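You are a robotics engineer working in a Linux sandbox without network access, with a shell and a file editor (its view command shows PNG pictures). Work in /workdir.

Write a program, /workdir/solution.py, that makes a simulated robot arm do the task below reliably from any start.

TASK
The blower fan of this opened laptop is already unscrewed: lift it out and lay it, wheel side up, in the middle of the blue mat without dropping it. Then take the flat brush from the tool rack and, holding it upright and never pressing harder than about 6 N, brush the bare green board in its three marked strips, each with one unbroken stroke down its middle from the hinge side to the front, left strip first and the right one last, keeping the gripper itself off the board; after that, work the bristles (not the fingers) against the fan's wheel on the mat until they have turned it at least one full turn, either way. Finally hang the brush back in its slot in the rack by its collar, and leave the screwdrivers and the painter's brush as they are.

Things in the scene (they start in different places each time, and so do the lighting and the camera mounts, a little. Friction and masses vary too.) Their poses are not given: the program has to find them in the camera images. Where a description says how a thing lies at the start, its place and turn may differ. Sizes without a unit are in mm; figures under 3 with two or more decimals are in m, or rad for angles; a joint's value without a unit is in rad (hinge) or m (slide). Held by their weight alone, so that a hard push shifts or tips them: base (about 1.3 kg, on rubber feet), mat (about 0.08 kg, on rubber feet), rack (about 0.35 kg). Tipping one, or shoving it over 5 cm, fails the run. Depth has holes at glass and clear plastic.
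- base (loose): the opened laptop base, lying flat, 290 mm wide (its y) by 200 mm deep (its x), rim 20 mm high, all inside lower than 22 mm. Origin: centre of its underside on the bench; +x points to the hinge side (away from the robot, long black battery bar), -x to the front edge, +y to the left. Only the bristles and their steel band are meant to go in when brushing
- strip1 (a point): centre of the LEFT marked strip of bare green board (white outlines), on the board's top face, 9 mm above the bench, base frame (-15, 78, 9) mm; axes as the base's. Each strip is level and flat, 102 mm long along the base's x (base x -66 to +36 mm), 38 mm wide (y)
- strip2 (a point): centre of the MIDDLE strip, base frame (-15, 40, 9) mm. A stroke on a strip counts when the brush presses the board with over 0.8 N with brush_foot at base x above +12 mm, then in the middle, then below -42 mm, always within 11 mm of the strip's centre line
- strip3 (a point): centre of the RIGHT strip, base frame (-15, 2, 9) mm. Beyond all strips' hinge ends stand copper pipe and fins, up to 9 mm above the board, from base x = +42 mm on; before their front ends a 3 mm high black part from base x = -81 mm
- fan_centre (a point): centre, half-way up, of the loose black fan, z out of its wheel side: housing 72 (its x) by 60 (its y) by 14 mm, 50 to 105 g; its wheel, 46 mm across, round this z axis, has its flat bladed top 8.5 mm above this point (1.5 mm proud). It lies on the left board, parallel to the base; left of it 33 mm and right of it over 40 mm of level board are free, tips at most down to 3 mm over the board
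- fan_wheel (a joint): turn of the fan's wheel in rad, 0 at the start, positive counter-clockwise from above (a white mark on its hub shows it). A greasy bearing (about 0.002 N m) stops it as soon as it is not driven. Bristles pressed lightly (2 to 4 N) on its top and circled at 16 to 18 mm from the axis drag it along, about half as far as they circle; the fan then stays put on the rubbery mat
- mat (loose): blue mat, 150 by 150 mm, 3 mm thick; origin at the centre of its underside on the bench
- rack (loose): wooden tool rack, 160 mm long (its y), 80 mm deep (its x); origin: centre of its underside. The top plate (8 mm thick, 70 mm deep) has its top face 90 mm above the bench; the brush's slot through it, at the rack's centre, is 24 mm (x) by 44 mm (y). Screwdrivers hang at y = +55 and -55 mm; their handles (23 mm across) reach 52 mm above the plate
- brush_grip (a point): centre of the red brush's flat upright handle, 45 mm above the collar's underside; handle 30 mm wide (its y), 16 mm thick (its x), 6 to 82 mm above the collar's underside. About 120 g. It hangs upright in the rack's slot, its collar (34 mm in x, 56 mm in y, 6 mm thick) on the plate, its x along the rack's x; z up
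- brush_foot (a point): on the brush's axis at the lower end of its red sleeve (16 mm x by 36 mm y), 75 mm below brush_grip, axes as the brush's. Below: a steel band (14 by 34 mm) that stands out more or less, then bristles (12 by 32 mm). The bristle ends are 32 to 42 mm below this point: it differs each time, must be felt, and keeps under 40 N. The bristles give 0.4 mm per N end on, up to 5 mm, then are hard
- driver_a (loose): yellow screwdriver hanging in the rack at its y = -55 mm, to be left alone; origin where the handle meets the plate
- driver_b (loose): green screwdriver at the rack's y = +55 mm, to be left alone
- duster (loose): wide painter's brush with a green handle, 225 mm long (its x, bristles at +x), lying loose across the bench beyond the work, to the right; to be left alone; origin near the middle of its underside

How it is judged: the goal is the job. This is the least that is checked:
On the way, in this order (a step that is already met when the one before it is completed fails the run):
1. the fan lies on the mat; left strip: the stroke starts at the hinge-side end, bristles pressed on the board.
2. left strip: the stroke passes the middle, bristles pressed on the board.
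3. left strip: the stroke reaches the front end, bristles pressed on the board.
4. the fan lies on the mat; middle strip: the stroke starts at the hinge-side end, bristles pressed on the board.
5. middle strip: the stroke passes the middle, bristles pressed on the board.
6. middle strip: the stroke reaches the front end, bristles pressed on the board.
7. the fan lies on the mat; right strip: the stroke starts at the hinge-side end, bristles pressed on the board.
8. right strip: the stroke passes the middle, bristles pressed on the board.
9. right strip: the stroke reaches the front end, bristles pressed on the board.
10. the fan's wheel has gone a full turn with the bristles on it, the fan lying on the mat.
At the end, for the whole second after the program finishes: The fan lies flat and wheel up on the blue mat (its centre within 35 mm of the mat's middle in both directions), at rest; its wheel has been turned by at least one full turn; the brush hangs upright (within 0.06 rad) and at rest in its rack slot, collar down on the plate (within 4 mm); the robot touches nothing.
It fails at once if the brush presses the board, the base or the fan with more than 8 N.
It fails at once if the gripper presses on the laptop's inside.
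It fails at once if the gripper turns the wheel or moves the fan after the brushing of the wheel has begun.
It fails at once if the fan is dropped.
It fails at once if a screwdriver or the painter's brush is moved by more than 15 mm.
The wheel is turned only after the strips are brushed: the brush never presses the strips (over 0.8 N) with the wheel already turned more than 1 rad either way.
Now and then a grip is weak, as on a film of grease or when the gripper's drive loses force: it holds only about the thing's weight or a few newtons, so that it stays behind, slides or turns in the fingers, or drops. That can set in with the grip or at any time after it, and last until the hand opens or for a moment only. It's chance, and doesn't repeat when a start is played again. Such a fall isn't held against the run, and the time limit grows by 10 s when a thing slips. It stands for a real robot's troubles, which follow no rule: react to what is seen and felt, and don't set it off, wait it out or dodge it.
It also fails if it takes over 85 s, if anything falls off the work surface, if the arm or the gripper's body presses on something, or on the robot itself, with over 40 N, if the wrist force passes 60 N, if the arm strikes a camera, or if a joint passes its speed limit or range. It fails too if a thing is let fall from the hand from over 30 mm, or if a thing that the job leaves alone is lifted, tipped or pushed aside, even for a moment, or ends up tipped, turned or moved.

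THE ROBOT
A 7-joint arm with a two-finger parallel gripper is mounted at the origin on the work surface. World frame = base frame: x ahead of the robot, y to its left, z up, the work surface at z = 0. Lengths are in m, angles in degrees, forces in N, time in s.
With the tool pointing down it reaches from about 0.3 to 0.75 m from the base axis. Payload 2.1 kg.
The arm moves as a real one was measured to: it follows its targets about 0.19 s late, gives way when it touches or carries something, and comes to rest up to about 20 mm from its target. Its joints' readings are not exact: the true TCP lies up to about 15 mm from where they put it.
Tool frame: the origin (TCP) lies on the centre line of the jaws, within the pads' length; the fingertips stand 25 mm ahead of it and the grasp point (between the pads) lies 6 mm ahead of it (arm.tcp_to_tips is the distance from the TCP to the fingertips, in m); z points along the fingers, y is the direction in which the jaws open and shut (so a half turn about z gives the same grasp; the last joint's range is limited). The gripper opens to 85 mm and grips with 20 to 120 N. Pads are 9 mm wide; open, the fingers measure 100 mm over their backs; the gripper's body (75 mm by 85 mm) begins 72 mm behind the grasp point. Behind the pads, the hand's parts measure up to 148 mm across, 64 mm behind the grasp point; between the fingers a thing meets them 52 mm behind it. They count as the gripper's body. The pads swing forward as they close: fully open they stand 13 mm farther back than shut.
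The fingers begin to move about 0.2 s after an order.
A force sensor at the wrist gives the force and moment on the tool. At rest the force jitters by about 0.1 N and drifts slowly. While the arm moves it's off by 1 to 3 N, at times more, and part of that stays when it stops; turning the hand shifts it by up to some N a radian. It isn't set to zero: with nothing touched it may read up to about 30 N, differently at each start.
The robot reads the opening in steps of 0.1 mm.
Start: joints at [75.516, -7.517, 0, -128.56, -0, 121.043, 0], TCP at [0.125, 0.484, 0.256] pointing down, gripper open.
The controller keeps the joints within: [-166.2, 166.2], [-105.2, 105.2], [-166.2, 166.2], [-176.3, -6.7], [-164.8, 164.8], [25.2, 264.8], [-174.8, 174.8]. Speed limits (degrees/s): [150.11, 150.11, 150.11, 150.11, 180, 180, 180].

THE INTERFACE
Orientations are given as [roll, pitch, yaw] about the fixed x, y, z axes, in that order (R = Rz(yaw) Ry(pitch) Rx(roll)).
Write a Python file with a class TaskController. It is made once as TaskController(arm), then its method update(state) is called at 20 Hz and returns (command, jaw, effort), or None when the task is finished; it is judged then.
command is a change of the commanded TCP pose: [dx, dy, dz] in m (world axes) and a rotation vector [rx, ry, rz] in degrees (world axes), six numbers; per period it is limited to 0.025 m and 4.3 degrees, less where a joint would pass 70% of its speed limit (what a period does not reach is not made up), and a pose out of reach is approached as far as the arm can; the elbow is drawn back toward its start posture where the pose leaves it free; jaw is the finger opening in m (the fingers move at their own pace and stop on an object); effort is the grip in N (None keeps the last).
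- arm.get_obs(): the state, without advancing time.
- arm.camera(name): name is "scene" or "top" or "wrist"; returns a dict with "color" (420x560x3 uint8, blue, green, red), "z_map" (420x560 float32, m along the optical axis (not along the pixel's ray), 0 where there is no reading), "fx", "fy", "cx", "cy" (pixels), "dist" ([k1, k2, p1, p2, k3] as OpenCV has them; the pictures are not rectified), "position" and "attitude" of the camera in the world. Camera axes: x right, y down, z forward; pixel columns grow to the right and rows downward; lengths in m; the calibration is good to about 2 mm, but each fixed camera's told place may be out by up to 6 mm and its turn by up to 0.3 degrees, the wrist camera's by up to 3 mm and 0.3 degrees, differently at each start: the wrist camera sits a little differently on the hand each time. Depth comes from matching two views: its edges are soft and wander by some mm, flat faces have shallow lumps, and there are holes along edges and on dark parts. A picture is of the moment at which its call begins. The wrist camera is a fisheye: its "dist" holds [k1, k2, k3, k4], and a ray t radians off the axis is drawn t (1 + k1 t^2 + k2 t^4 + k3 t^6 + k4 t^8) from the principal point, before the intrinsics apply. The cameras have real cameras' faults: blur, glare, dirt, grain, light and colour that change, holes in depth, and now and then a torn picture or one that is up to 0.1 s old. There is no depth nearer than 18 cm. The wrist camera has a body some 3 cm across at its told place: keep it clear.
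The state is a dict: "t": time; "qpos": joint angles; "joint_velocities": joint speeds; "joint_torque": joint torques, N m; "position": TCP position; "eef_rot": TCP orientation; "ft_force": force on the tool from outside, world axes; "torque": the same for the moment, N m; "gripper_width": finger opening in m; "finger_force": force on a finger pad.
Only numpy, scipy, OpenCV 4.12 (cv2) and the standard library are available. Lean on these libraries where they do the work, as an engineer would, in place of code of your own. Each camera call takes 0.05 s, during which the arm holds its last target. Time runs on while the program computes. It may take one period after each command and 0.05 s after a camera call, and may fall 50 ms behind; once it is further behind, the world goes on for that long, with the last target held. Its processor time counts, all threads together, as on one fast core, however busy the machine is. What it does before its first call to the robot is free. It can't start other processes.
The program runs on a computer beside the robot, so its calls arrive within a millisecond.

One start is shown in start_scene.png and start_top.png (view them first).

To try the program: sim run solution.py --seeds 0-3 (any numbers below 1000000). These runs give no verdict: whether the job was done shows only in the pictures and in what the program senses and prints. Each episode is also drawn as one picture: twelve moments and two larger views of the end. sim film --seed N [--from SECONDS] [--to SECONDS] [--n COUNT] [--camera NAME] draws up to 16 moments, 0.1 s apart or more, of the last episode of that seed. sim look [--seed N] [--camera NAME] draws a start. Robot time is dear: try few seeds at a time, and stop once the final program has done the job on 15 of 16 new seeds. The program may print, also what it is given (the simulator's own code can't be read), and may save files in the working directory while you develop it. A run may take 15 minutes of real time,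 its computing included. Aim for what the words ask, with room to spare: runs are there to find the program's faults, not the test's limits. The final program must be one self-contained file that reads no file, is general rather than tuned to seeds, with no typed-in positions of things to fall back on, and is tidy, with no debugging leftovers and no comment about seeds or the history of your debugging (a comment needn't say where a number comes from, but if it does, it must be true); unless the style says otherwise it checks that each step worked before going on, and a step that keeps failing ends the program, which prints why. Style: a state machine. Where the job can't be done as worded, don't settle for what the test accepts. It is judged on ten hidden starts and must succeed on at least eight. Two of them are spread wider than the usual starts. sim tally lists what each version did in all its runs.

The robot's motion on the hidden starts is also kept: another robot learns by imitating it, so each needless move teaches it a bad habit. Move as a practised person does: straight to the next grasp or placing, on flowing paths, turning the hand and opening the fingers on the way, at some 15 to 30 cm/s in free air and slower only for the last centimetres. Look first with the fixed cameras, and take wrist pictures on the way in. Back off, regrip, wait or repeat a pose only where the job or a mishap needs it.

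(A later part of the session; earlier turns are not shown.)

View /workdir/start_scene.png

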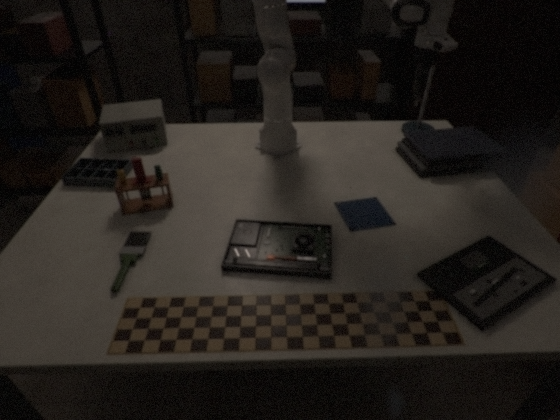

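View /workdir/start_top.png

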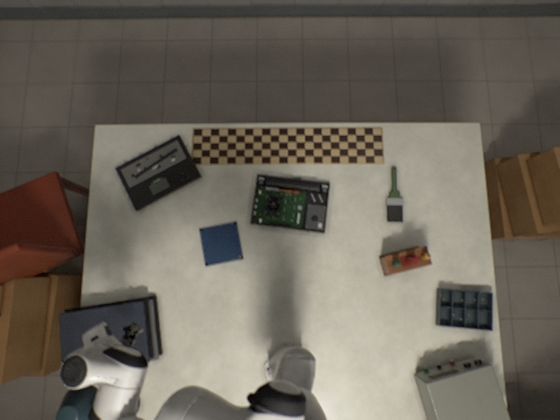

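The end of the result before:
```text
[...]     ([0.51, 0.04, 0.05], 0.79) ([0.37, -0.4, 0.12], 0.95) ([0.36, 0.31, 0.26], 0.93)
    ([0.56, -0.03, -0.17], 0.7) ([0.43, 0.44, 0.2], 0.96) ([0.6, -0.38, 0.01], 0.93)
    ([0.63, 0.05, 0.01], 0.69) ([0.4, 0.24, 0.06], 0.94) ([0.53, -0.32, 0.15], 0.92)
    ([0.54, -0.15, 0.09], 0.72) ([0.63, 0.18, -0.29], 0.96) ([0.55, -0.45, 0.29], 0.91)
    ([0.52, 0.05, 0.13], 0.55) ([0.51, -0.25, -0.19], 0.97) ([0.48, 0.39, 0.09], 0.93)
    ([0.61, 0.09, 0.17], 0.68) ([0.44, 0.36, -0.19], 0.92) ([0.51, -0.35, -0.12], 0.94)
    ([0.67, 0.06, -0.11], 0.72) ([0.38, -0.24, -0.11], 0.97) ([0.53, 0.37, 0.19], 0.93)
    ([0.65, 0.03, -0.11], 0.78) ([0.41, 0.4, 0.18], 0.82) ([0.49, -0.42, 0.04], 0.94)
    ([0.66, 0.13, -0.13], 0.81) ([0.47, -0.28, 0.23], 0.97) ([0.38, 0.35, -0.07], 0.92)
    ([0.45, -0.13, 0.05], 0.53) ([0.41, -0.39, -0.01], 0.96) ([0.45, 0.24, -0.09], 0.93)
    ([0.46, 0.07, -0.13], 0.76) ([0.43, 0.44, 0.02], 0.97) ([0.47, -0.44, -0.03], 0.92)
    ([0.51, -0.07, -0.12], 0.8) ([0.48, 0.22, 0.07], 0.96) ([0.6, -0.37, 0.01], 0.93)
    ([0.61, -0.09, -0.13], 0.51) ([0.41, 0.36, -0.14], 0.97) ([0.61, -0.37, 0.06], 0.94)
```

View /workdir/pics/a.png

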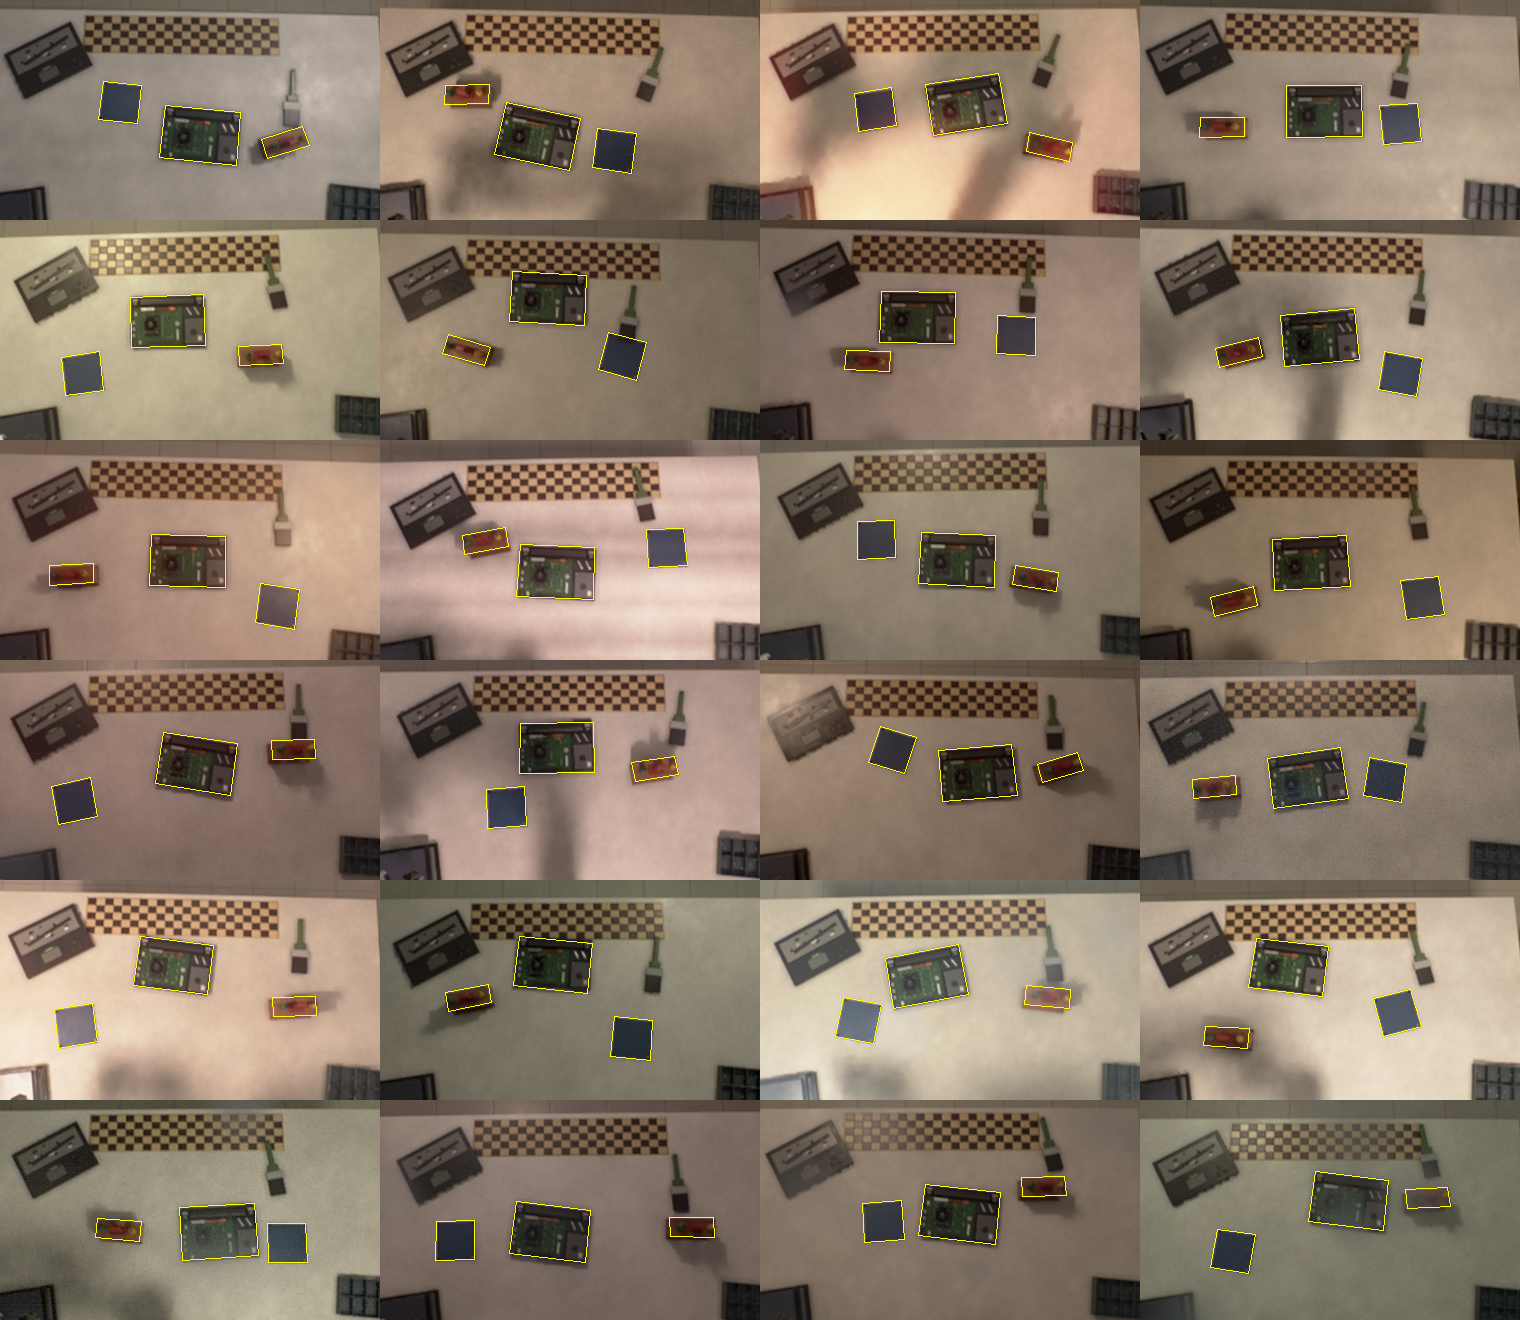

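```bash
cd /workdir && wc -l solution.py && sed -n 1,520p solution.py
```

```bash
cd /workdir && sed -n 520,900p solution.py
```

```bash
cd /workdir && sed -n 900,1300p solution.py; cat dev/wrap.py; sim tally
```

```text
1314 solution.py
"""Lay a laptop's fan on the mat, brush the board's three strips and the fan's wheel, and hang the brush up.

A state machine (TaskController) runs the job. The top camera finds the things roughly, and wrist pictures taken
on the way in find them exactly. A model-based servo (Servo) cancels the arm's lag and joint friction, so that it
follows smooth paths and can press lightly.

Lengths are in m and angles in rad, except in patterns and outlines, which are written in mm.
A place is [x, y, z, yaw]; a hand pose is [x, y, z, tilt about x, tilt about y, yaw].
"""
import itertools
from collections import Counter
from functools import cached_property

import cv2
import numpy as np
from scipy.spatial.transform import Rotation

MM = 0.001
DT = 0.05
TURN = 2 * np.pi
BLUE, GREEN, RED = range(3)

BOARD_TOP, MAT_TOP, PLATE_TOP = 9 * MM, 3 * MM, 90 * MM
STRIPS_CENTRE = np.array([-15, 40]) * MM         # in the base's frame
STRIP_OFFSETS = np.array([38, 0, -38]) * MM      # left to right, from that centre
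FAN_WIDTH, FAN_HEIGHT, WHEEL_PROUD = 60 * MM, 14 * MM, 1.5 * MM
HANDLE_WIDTH = 16 * MM
DRIVER_HEIGHT, HANDLE_HEIGHT = 52 * MM, 82 * MM  # above the rack's plate


# ================================================================================================== geometry

def turn(yaw):
    c, s = np.cos(yaw), np.sin(yaw)
    return np.array([[c, -s, 0], [s, c, 0], [0, 0, 1]])


def on(place, x=0., y=0., z=0.):
    """World position of a point given in the frame of a place."""
    return place[:3] + turn(place[3]) @ [x, y, z]


def raised(pose, height):
    return pose + [0, 0, height, 0, 0, 0]


def apart(a, b):
    """Distance as seen from above."""
    return np.linalg.norm(a[:2] - b[:2])


def wrap(angle, period=TURN):
    return (angle + period / 2) % period - period / 2


def sweep(limit, step):
    """Angles in rad from -limit to +limit degrees."""
    return np.radians(np.arange(-limit, limit + step / 2, step))


def euler(angles):
    return Rotation.from_euler('xyz', angles, degrees=True)


# ================================================================================================== pictures

def sample(image, pixels, interpolation=cv2.INTER_LINEAR):
    return cv2.remap(image, pixels.astype(np.float32), None, interpolation)


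def tint(colour, channel):
    """Lead of one colour channel over the stronger of the other two, as a share of the brightness."""
    return (colour[..., channel] - np.delete(colour, channel, -1).max(-1)) / (colour.mean(-1) + 12)


def signed(values, threshold, width):
    """Soft threshold: -1 well below it, +1 well above."""
    return np.clip((values - threshold) / width, -1, 1)


def peak(scores):
    """Index of an array's maximum, refined by a parabola along each axis."""
    best = np.array(np.unravel_index(np.argmax(scores), scores.shape))
    refined = best.astype(float)
    for axis, step in enumerate(np.eye(scores.ndim, dtype=int)):
        if 0 < best[axis] < scores.shape[axis] - 1:
            before, at, after = (scores[tuple(best + k * step)] for k in (-1, 0, 1))
            refined[axis] += (after - before) / (2 * (2 * at - before - after) + 1e-12)
    return refined


class Picture:
    """One frame of a fixed camera."""

    def __init__(self, frame):
        self.frame = frame
        self.colour = frame['color'].astype(np.float32)
        self.rotation = euler(frame['attitude']).as_matrix()
        self.position = np.array(frame['position'])
        self.clear = np.ones(frame['z_map'].shape, np.uint8)

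    def distort(self, x, y):
        k, r2 = self.frame['dist'], x * x + y * y
        gain = np.polyval([k[4], k[1], k[0], 1], r2)
        return (x * gain + 2 * k[2] * x * y + k[3] * (r2 + 2 * x * x),
                y * gain + 2 * k[3] * x * y + k[2] * (r2 + 2 * y * y))

    def pixels(self, points):
        local, f = (points - self.position) @ self.rotation, self.frame
        u, v = self.distort(local[..., 0] / local[..., 2], local[..., 1] / local[..., 2])
        return np.stack([u * f['fx'] + f['cx'], v * f['fy'] + f['cy']], -1)

    def depths(self, points):
        return (points - self.position) @ self.rotation[:, 2]


class Mount:
    """The wrist camera's told pose in the hand's frame, from a frame taken at rest, and the error of its place."""

    def __init__(self, frame, state):
        from_world = euler(state['eef_rot']).inv()
        self.rotation = (from_world * euler(frame['attitude'])).as_matrix()
        self.position = from_world.apply(frame['position'] - state['position'])
        self.error, self.colours = np.zeros(3), []

    def refine(self, picture):
        """Take in what a picture of the open fingers says about the error."""
        self.colours.append(picture.colour)
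        error = find_mount_error(picture, self.error, self.colours[-6:])
        if error is not None:
            self.error = np.clip(error, -3 * MM, 3 * MM)


class WristPicture(Picture):
    """One frame of the wrist camera, turned about the TCP so that level surfaces come out level.

    lean is the tilt that the joint readings show when the hand is truly upright. clear marks the pixels not
    hidden by the hand, which is taken to be all that is nearer than `near` and joined to the picture's lower edge.
    """

    def __init__(self, frame, mount, near):
        super().__init__(frame)
        self.hand_position = self.position - self.rotation @ mount.rotation.T @ mount.position
        self.lean = self.find_lean()
        self.rotation = Rotation.from_rotvec([*-self.lean, 0]).as_matrix() @ self.rotation
        self.hand_rotation = self.rotation @ mount.rotation.T
        self.position = self.from_hand(mount.position + mount.error)
        close = cv2.morphologyEx(np.uint8(frame['z_map'] < near), cv2.MORPH_OPEN, np.ones((5, 5)))
        labels = cv2.connectedComponents(close)[1]
        hand = np.isin(labels, np.unique(labels[-1])) & (close > 0)
        self.clear = cv2.erode(np.uint8(~hand), np.ones((7, 7)))

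    def distort(self, x, y):
        radius = np.hypot(x, y) + 1e-9
        angle = np.arctan(radius)
        gain = angle * np.polyval([*self.frame['dist'][::-1], 1], angle ** 2) / radius
        return x * gain, y * gain

    def from_hand(self, points):
        return points @ self.hand_rotation.T + self.hand_position

    @cached_property
    def redness(self):
        """High on the brush's red plastic, low on wood, board, mat and bench."""
        blue, green, red = cv2.split(self.colour)
        return cv2.GaussianBlur((red - 1.5 * green + 0.5 * blue) / ((red + green + blue) / 3 + 12), (0, 0), 1)

    def find_lean(self):
        """Median slope of the nearly level patches in the depth map, as a tilt about x and y."""
        f = self.frame
        rows, columns = np.mgrid[10:330:10, 40:530:10]
        matrix = np.array([[f['fx'], 0, f['cx']], [0, f['fy'], f['cy']], [0, 0, 1]])
        rays = cv2.fisheye.undistortPoints(np.dstack([columns, rows]).reshape(1, -1, 2) * 1., matrix, f['dist'])
        rays = np.dstack([rays.reshape(*rows.shape, 2), np.ones(rows.shape)])
        depth = f['z_map'][rows, columns][..., None]
        points = rays * np.where(depth > 0, depth, np.nan) @ self.rotation.T
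        normals = np.cross(points[6:, 6:] - points[:-6, :-6], points[6:, :-6] - points[:-6, 6:]).reshape(-1, 3)
        slopes, slope = normals[:, :2] / normals[:, 2:], np.zeros(2)
        for band in (0.08, 0.03):
            level = np.linalg.norm(slopes - slope, axis=1) < band
            if level.sum() > 20:
                slope = np.median(slopes[level], 0)
        return np.array([-slope[1], slope[0]])


class Plan:
    """A picture redrawn to scale on the level plane through a place; rows follow its x, columns its y."""

    def __init__(self, picture, place, half_x, half_y, cell):
        self.place, self.cell = np.array(place), cell
        xs, ys = (np.arange(-round(half / cell), round(half / cell) + 1) * cell for half in (half_x, half_y))
        self.x, self.y = np.meshgrid(xs, ys, indexing='ij')
        points = np.dstack([self.x, self.y, 0 * self.x]) @ turn(place[3]).T + place[:3]
        pixels = picture.pixels(points)
        self.colour = sample(picture.colour, pixels)
        self.seen = sample(picture.clear, pixels, cv2.INTER_NEAREST) > 0
        measured = sample(picture.frame['z_map'], pixels, cv2.INTER_NEAREST)
        self.ranged = self.seen & (measured > 0)
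        self.height = (picture.position[2] - place[2]) * (1 - measured / picture.depths(points)) * self.ranged

    def spots(self, size):
        """How much brighter than its surroundings each cell is (0 to 1), for marks narrower than size."""
        width = 2 * round(size / self.cell / 2) + 1
        lift = cv2.morphologyEx(np.log(self.colour.mean(2) + 12), cv2.MORPH_TOPHAT, np.ones((width, width)))
        return np.clip(lift / 0.4, 0, 1) * self.seen

    def spot_near(self, mask, centre, radius):
        """Centre of the mask's largest spot within a radius of a point, or None."""
        window = np.hypot(self.x - centre[0], self.y - centre[1]) < radius
        count, _, stats, centres = cv2.connectedComponentsWithStats(np.uint8(window & mask))
        areas = stats[1:, cv2.CC_STAT_AREA] * self.cell ** 2
        if count < 2 or areas.max() < 7 * MM ** 2:
            return None
        return (centres[1 + areas.argmax(), ::-1] - np.array(mask.shape) // 2) * self.cell

    def plane(self, region):
        """World height at the plan's centre and slopes along its x and y of a region's depth readings, or None."""
        region = region & self.ranged
        if region.sum() < 40:
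            return None
        design, heights = np.c_[np.ones(region.sum()), self.x[region], self.y[region]], self.height[region]
        plane = np.array([np.median(heights), 0, 0])
        for band in (4 * MM, 2 * MM, 1.2 * MM):
            kept = np.abs(heights - design @ plane) < band
            plane = np.linalg.lstsq(design[kept], heights[kept], rcond=None)[0]
        return plane + [self.place[2], 0, 0]

    def match(self, layers, patches, angles):
        """Best place of a pattern among the feature layers, and the share of the pattern's weight found there.

        Each patch is (x0, x1, y0, y1, weight per layer); later patches cover earlier ones.
        """
        features = np.dstack(layers).astype(np.float32)
        boxes = np.array([patch[:4] for patch in patches]) * MM / self.cell
        corners = np.vstack([boxes[:, pair] for pair in ([0, 2], [0, 3], [1, 2], [1, 3])])
        half = np.max([np.abs(corners @ turn(angle)[:2, :2].T).max(0) for angle in angles], 0).astype(int) + 2
        extent = int(np.abs(boxes).max()) + 2
        fine = np.zeros((4 * (2 * extent + 1),) * 2 + (len(layers),), np.float32)
        for (r0, r1, c0, c1), patch in zip(np.round(4 * (boxes + extent + 0.5)).astype(int), patches):
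            fine[r0:r1, c0:c1] = patch[4]
        pattern = cv2.resize(fine, (2 * extent + 1,) * 2, interpolation=cv2.INTER_AREA)
        scores = []
        for angle in angles:
            warp = cv2.getRotationMatrix2D((extent, extent), np.degrees(angle), 1)
            warp[:, 2] += half[::-1] - extent
            turned = cv2.warpAffine(pattern, warp, tuple(2 * half[::-1] + 1))
            scores.append(cv2.matchTemplate(features, turned, cv2.TM_CCORR))
        scores = np.array(scores) / np.abs(pattern).sum()
        index, *cell = peak(scores)
        offset = (cell + half - np.array(self.x.shape) // 2) * self.cell
        yaw = self.place[3] + np.interp(index, np.arange(len(angles)), angles)
        return np.r_[on(self.place, *offset), yaw], scores.max()


def along(segments, spacing):
    """Points spread over line segments, each paired with one a little farther along."""
    pairs = []
    for start, end in np.array(segments) * MM:
        length = np.linalg.norm(end - start)
        count = max(2, round(length / spacing))
        points = start + np.outer((np.arange(count) + 0.5) / count, end - start)
        pairs.append(np.stack([points, points + (end - start) / length * MM], 1))
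    return np.vstack(pairs)


def normals_of(pixel_pairs):
    normals = (pixel_pairs[:, 1] - pixel_pairs[:, 0]) @ [[0, 1], [-1, 0]]
    return normals / np.linalg.norm(normals, axis=1, keepdims=True)


def fit_lines(pixels_at, strength_at, start, spread, reaches):
    """Fit pose parameters, each expected within its spread, so that a line model lies on a picture's lines.

    pixels_at(parameters) projects the model's point pairs; strength_at(pixels) rates the samples of a short
    scan across each line. Returns the parameters and the share of points that found their line.
    """
    values = np.array(start, float)
    for reach in reaches:
        pixels = pixels_at(values)
        normals, steps = normals_of(pixels), np.arange(-reach - 1, reach + 1.25, 0.5)
        strength = strength_at(pixels[:, :1] + steps[:, None] * normals[:, None])[:, 1:-1]
        usable = strength.max(1) > 1
        if usable.sum() < 3 * len(values):
            return values, 0.
        weights = np.clip(strength - 0.6 * strength.max(1, keepdims=True), 0, None)
        weights *= np.abs(np.arange(strength.shape[1]) - strength.argmax(1)[:, None]) <= 3
        offsets = (weights @ steps[1:-1])[usable] / weights.sum(1)[usable]
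        slopes = np.array([((pixels_at(values + nudge) - pixels)[:, 0] * normals).sum(1)[usable] * 100
                           for nudge in np.diag(spread) / 100]).T
        change = np.zeros(len(values))
        for _ in range(5):
            trust = 1 / (1 + ((slopes @ change - offsets) / (reach / 4)) ** 2)
            change = np.linalg.solve(slopes.T * trust @ slopes + np.eye(len(values)),
                                     slopes.T * trust @ offsets - (values - start) / spread)
        values = values + change * spread
    return values, np.sum(np.abs(slopes @ change - offsets) < 1.2) / len(pixels)


# ================================================================================================== top camera

# Layers: dark, green, blue, tall.
BASE_FROM_ABOVE = [(-115, 115, -160, 160, (-1, 0, 0, 0)), (-100, 100, -145, 145, (.5, 0, 0, 0)),
                   (55, 100, -145, 145, (1, -1, 0, 0)), (-85, 45, -135, -70, (0, -1, 0, 0)),
                   (-85, 40, -50, 130, (0, 1, 0, 0)), (-50, 20, 35, 95, (.5, 0, 0, 0))]
MAT_FROM_ABOVE = [(-95, 95, -95, 95, (-1, 0, -1, 0)), (-75, 75, -75, 75, (1, 0, 1, -1))]
RACK_FROM_ABOVE = [(-60, 60, -105, 105, (0, 0, 0, -1)), (-37, 37, -82, 82, (0, -.3, -.3, 1))]
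WORKSPACE = np.array([0.5, 0, 0, 0])


def survey(picture):
    """Rough places of the base, the mat and the rack, each with its match score."""
    def layers(plan):
        colour = plan.colour * (150 / bench_colour)
        return [-signed(colour.mean(2), 108, 15), signed(tint(colour, GREEN), 0.06, 0.06),
                signed(tint(colour, BLUE), 0.08, 0.08), signed(plan.height + plan.place[2], 0.05, 0.02) * plan.ranged]

    bench = Plan(picture, WORKSPACE, 0.3, 0.5, 10 * MM).colour
    bench_colour = np.median(bench[bench.mean(2) >= np.percentile(bench.mean(2), 30)], 0)
    found = {}
    for name, level, patches, limit in (('base', BOARD_TOP, BASE_FROM_ABOVE, 60), ('mat', MAT_TOP, MAT_FROM_ABOVE, 45),
                                        ('rack', PLATE_TOP, RACK_FROM_ABOVE, 75)):
        wide = Plan(picture, WORKSPACE + [0, 0, level, 0], 0.46, 0.74, 8 * MM)
        place, _ = wide.match(layers(wide), patches, sweep(limit, 7.5))
        near = Plan(picture, place, 0.17, 0.21, 3 * MM)
        found[name] = near.match(layers(near), patches, sweep(7.5, 2.5))
    return found


# ================================================================================================== wrist camera

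# Edges of the open fingertips in the hand's frame. The fit reads FINGER_BIAS more than touching a surface does.
FINGER_POINTS = along([[(x0, side * y0, z0), (x1, side * y1, z1)] for side in (-1, 1) for x0, y0, z0, x1, y1, z1 in (
    (-4.5, 42.5, 12, 4.5, 42.5, 12), (4.5, 42.5, 12, 4.5, 42.5, -8), (-4.5, 42.5, 12, -4.5, 49, 12))], 0.7 * MM)
FINGER_BIAS = np.array([0, 0, 2 * MM])
MOUNT_ERRORS = np.array(list(itertools.product(np.arange(-3.5, 4, .5), np.arange(-3.5, 4, .5), range(-3, 4)))) * MM


def find_mount_error(picture, assumed, colours):
    """How far the wrist camera sits from its told place, along the hand's axes, or None.

    The fingers keep their pixels while the background changes, so several colour images are pooled.
    """
    def pixels_at(error):
        return picture.pixels(picture.from_hand(FINGER_POINTS - FINGER_BIAS + assumed - error))

    def contrast(scan):
        gradients = np.gradient(np.log([sample(colour, scan) + 12 for colour in colours]), axis=2)
        return np.minimum(np.linalg.norm(gradients, axis=3) / 0.015, 6).mean(0)

    pixels = pixels_at(np.zeros(3))
    normals, steps = normals_of(pixels), np.arange(-14, 14.25, 0.5)
    slopes = np.array([((pixels_at(nudge) - pixels)[:, 0] * normals).sum(1) / MM for nudge in np.eye(3) * MM])
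    columns = np.clip(np.round(2 * (MOUNT_ERRORS @ slopes - steps[0])), 0, len(steps) - 1).astype(int)
    strength = contrast(pixels[:, :1] + steps[:, None] * normals[:, None])
    best = MOUNT_ERRORS[strength[np.arange(len(pixels)), columns].sum(1).argmax()]
    error, share = fit_lines(pixels_at, contrast, best, np.full(3, 3 * MM), (2, 2))
    return error if share > 0.6 else None


STRIP_LINES = [(x, x, -57, 57) for x in (-51, 51)] + [(-51, 51, y, y) for y in (-57, -19, 19, 57)]
STRIP_PATTERN = [(x0 - half, x1 + half, y0 - half, y1 + half, weight)
                 for half, weight in ((3, -.3), (1, 1)) for x0, x1, y0, y1 in STRIP_LINES]
STRIP_POINTS = along([[(x0, y0, 0), (x1, y1, 0)] for x0, x1, y0, y1 in STRIP_LINES], 4 * MM)


def find_strips(picture, guess, reach):
    """Centre of the middle strip on the board's top face, or None."""
    rough = Plan(picture, guess, 0.06, 0.08, 2 * MM)
    board = rough.plane(tint(rough.colour, GREEN) > 0.05)
    if board is None:
        return None
    plan = Plan(picture, np.r_[guess[:2], board[0], guess[3]], 0.062 + reach, 0.068 + reach, 1 * MM)
    place, _ = plan.match([plan.spots(4 * MM)], STRIP_PATTERN, sweep(6, 1.5))
    pixels = picture.pixels(STRIP_POINTS @ turn(place[3]).T + place[:3])
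    points = STRIP_POINTS[sample(picture.clear, pixels, cv2.INTER_NEAREST).all(1)]
    if len(points) < 30:
        return None
    lines = cv2.morphologyEx(np.log(picture.colour[..., RED] + 12), cv2.MORPH_TOPHAT, np.ones((7, 7))) / 0.1
    place, share = fit_lines(lambda v: picture.pixels(points @ turn(v[3]).T + v[:3]), lambda scan: sample(lines, scan),
                             place, np.array([.01, .01, .003, .05]), (4, 3))
    return np.r_[place[:2], board[0], place[3]] if share > 0.5 else None


SCREWS = np.array([[31, 25], [-31, 25], [-31, -25]])
# Layers: level with the fan's top, bright spot.
FAN_PATTERN = ([(-44, 44, -38, 38, (-1, 0)), (-36, 36, -30, 30, (1, -1)), (-26, 32, -25, 25, (0, 0))]
               + [(x - 2.5, x + 2.5, y - 2.5, y + 2.5, (1, 20)) for x, y in SCREWS])


def match_fan(picture, guess, reach, cell, angles):
    plan = Plan(picture, guess, 0.06 + reach, 0.06 + reach, cell)
    level = -signed(np.abs(plan.height), 7 * MM, 2 * MM) * plan.ranged
    return plan.match([level, plan.spots(7 * MM)], FAN_PATTERN, angles)


def housing_top(plan):
    return plan.plane((np.abs(plan.x) < 34 * MM) & (np.abs(plan.y) < 28 * MM) & (np.hypot(plan.x, plan.y) > 28 * MM))


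def find_fan(picture, guess, reach=0.015):
    """Centre of the housing's top face, from its outline and the screws on its wheel side, or None."""
    place, score = match_fan(picture, guess, reach, 1.25 * MM, sweep(12, 4))
    plan = Plan(picture, place, 0.042, 0.036, 0.5 * MM)
    spots, top = plan.spots(7 * MM) > 0.6, housing_top(plan)
    pairs = [(screw, plan.spot_near(spots, screw, 5 * MM)) for screw in SCREWS * MM]
    pairs = np.array([pair for pair in pairs if pair[1] is not None])
    if score < 0.25 or len(pairs) < 2 or top is None or abs(top[0] - guess[2]) > 7 * MM:
        return None
    model, seen = (pairs @ [1, 1j]).T
    scale, centre = np.polyfit(model, seen, 1)
    if abs(abs(scale) - 1) > 0.06:
        return None
    ray = on(place, centre.real, centre.imag) - picture.position
    return np.r_[(picture.position + ray / abs(scale))[:2], top[0], place[3] + np.angle(scale)]


def find_fallen_fan(picture, around, bench):
    """The fan, lying wheel up at any turn on the bench, the mat or the laptop, or None."""
    matches = [match_fan(picture, np.r_[around[:2], bench + FAN_HEIGHT + support, 0], 0.11, 2.5 * MM, sweep(180, 9))
               for support in (1.5 * MM, 10 * MM, 19 * MM)]
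    fans = (find_fan(picture, place) for place, _ in sorted(matches, key=lambda match: -match[1]))
    return next((fan for fan in fans if fan is not None), None)


def find_fan_footing(picture, fan):
    """The fan's tilt about x and y, and how far below its top the things beside it lie; or None."""
    plan = Plan(picture, fan, 0.04, 0.055, 1 * MM)
    top = housing_top(plan)
    beside = plan.ranged & (np.abs(plan.x) < 8 * MM) & (np.abs(np.abs(plan.y) - 41 * MM) < 6 * MM)
    if top is None or not beside.any():
        return None
    below = top[0] - fan[2] + top[1] * plan.x + top[2] * plan.y - plan.height
    return turn(fan[3])[:2, :2] @ [top[2], -top[1]], np.percentile(below[beside], 3)


def find_mark(picture, fan):
    """Bearing of the white mark on the wheel's hub, or None if the brush hides it."""
    plan = Plan(picture, np.r_[on(fan, z=WHEEL_PROUD), 0], 0.012, 0.012, 0.5 * MM)
    hub = (np.hypot(plan.x, plan.y) < 9.5 * MM) & (tint(plan.colour, RED) < 0.25)
    if hub.sum() * plan.cell ** 2 < 50 * MM ** 2:
        return None
    grey = plan.colour.min(2) + 4
    mark = plan.spot_near(hub & (grey > 1.45 * np.median(grey[hub])), (0, 0), 10 * MM)
    return None if mark is None or np.hypot(*mark) < 4.5 * MM else np.arctan2(mark[1], mark[0])


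MAT_PATTERN = [(-90, 90, -90, 90, -1), (-75, 75, -75, 75, 1), (-55, 55, -55, 55, .1)]
PLATE_PATTERN = [(-45, 45, -90, 90, -1), (-35, 35, -80, 80, 1), (-25, 25, -70, 70, 0)]


def find_mat(picture, guess):
    """Centre of the mat's top face, or None."""
    rough = Plan(picture, guess, 0.1, 0.1, 3 * MM)
    top = rough.plane(tint(rough.colour, BLUE) > 0.1)
    if top is None:
        return None
    plan = Plan(picture, np.r_[guess[:2], top[0], guess[3]], 0.135, 0.135, 2.5 * MM)
    place, score = plan.match([signed(tint(plan.colour, BLUE), 0.1, 0.05) * plan.seen], MAT_PATTERN, sweep(6, 3))
    return place if score > 0.2 else None


def find_slot(picture, guess):
    """Centre of the rack's slot on the plate's top face, or None."""
    rough = Plan(picture, guess, 0.05, 0.09, 2 * MM)
    top = rough.plane((np.abs(rough.height) < 0.025) & (tint(rough.colour, RED) > 0.05))
    if top is None:
        return None
    plan = Plan(picture, np.r_[guess[:2], top[0], guess[3]], 0.09, 0.13, 1.5 * MM)
    place, score = plan.match([signed(plan.height, -15 * MM, 8 * MM) * plan.ranged], PLATE_PATTERN, sweep(8, 2))
    return place if score > 0.35 else None


# The brush's origin is the middle of its collar's underside.
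BRUSH_BOXES = [np.array(list(itertools.product((-x, x), (-y, y), z))) for x, y, z in ((17, 28, (0, 6)), (8, 15, (6, 82)))]
BRUSH_POINTS = along([(a, b) for box in BRUSH_BOXES for a, b in itertools.combinations(box, 2)
                      if np.count_nonzero(a - b) == 1], 2 * MM)
COLLAR_END = BRUSH_POINTS[(BRUSH_POINTS[:, 0, 1] < -10 * MM) & (BRUSH_POINTS[:, 0, 2] < 6.1 * MM)]
COLLAR_FACE = np.array([[(x, y, 6) for x in range(-12, 13, 2)] for y in range(-24, -18)]) * MM
COLLAR_LIP = np.array([[(x, y, z) for x in range(-12, 13, 2)] for y, z in ((-26, 6), (-31, 0))]) * MM


def fit_brush(picture, points, to_world, values, spread, reaches):
    """Fit those of the points that lie on the brush's outline; to_world(points, values) poses the brush."""
    for reach in reaches:
        shape = np.zeros(picture.clear.shape, np.float32)
        for box in BRUSH_BOXES:
            corners = picture.pixels(to_world(box * MM, values))
            cv2.fillConvexPoly(shape, cv2.convexHull(np.int32(corners * 16)), 1, shift=4)
        pixels = picture.pixels(to_world(points, values))
        inward = np.diff(sample(shape, pixels[:, :1] + [[-2], [2]] * normals_of(pixels)[:, None]))
        rim = np.abs(inward[:, 0]) > 0.9
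        if not rim.any():
            return values, 0.
        values, share = fit_lines(lambda v: picture.pixels(to_world(points[rim], v)),
                                  lambda scan: np.gradient(sample(picture.redness, scan), axis=1) * inward[rim] / 0.012,
                                  values, spread, [reach])
    return values, share


def find_hanging_brush(picture, slot):
    """Place of the brush as it hangs in the slot, or None."""
    values, share = fit_brush(picture, BRUSH_POINTS, lambda points, v: points @ turn(v[2]).T + [v[0], v[1], slot[2]],
                              slot[[0, 1, 3]], np.array([.01, .01, .1]), (8, 4, 3))
    return np.insert(values, 2, slot[2]) if share > 0.35 else None


# A hold is how the brush sits in the hand: its offsets along the hand's x and y, its slide toward the
# fingertips, its swing about the pads and its twist about its own axis.
SLIDE, SWING = 2, 3
NEW_HOLD, SLIPPING_HOLD = np.array([.005, .001, .01, 1e-4, .01]), np.array([1e-5, 3e-4, .02, .2, 1e-4])
PADS_REACH, COLLAR_REACH = 14 * MM, 46 * MM  # from the TCP to where the pads bear, and to the brush's origin
BRUSH_TO_HAND = np.array([[0, 1, 0], [1, 0, 0], [0, 0, -1]])


def in_hand(points, hold):
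    """Points of the brush in the hand's frame."""
    x, y, slide, swing, twist = hold
    upright = points @ turn(twist).T @ BRUSH_TO_HAND.T + [x, y, COLLAR_REACH - PADS_REACH + slide]
    return upright @ Rotation.from_rotvec([0, swing, 0]).as_matrix().T + [0, 0, PADS_REACH]
```

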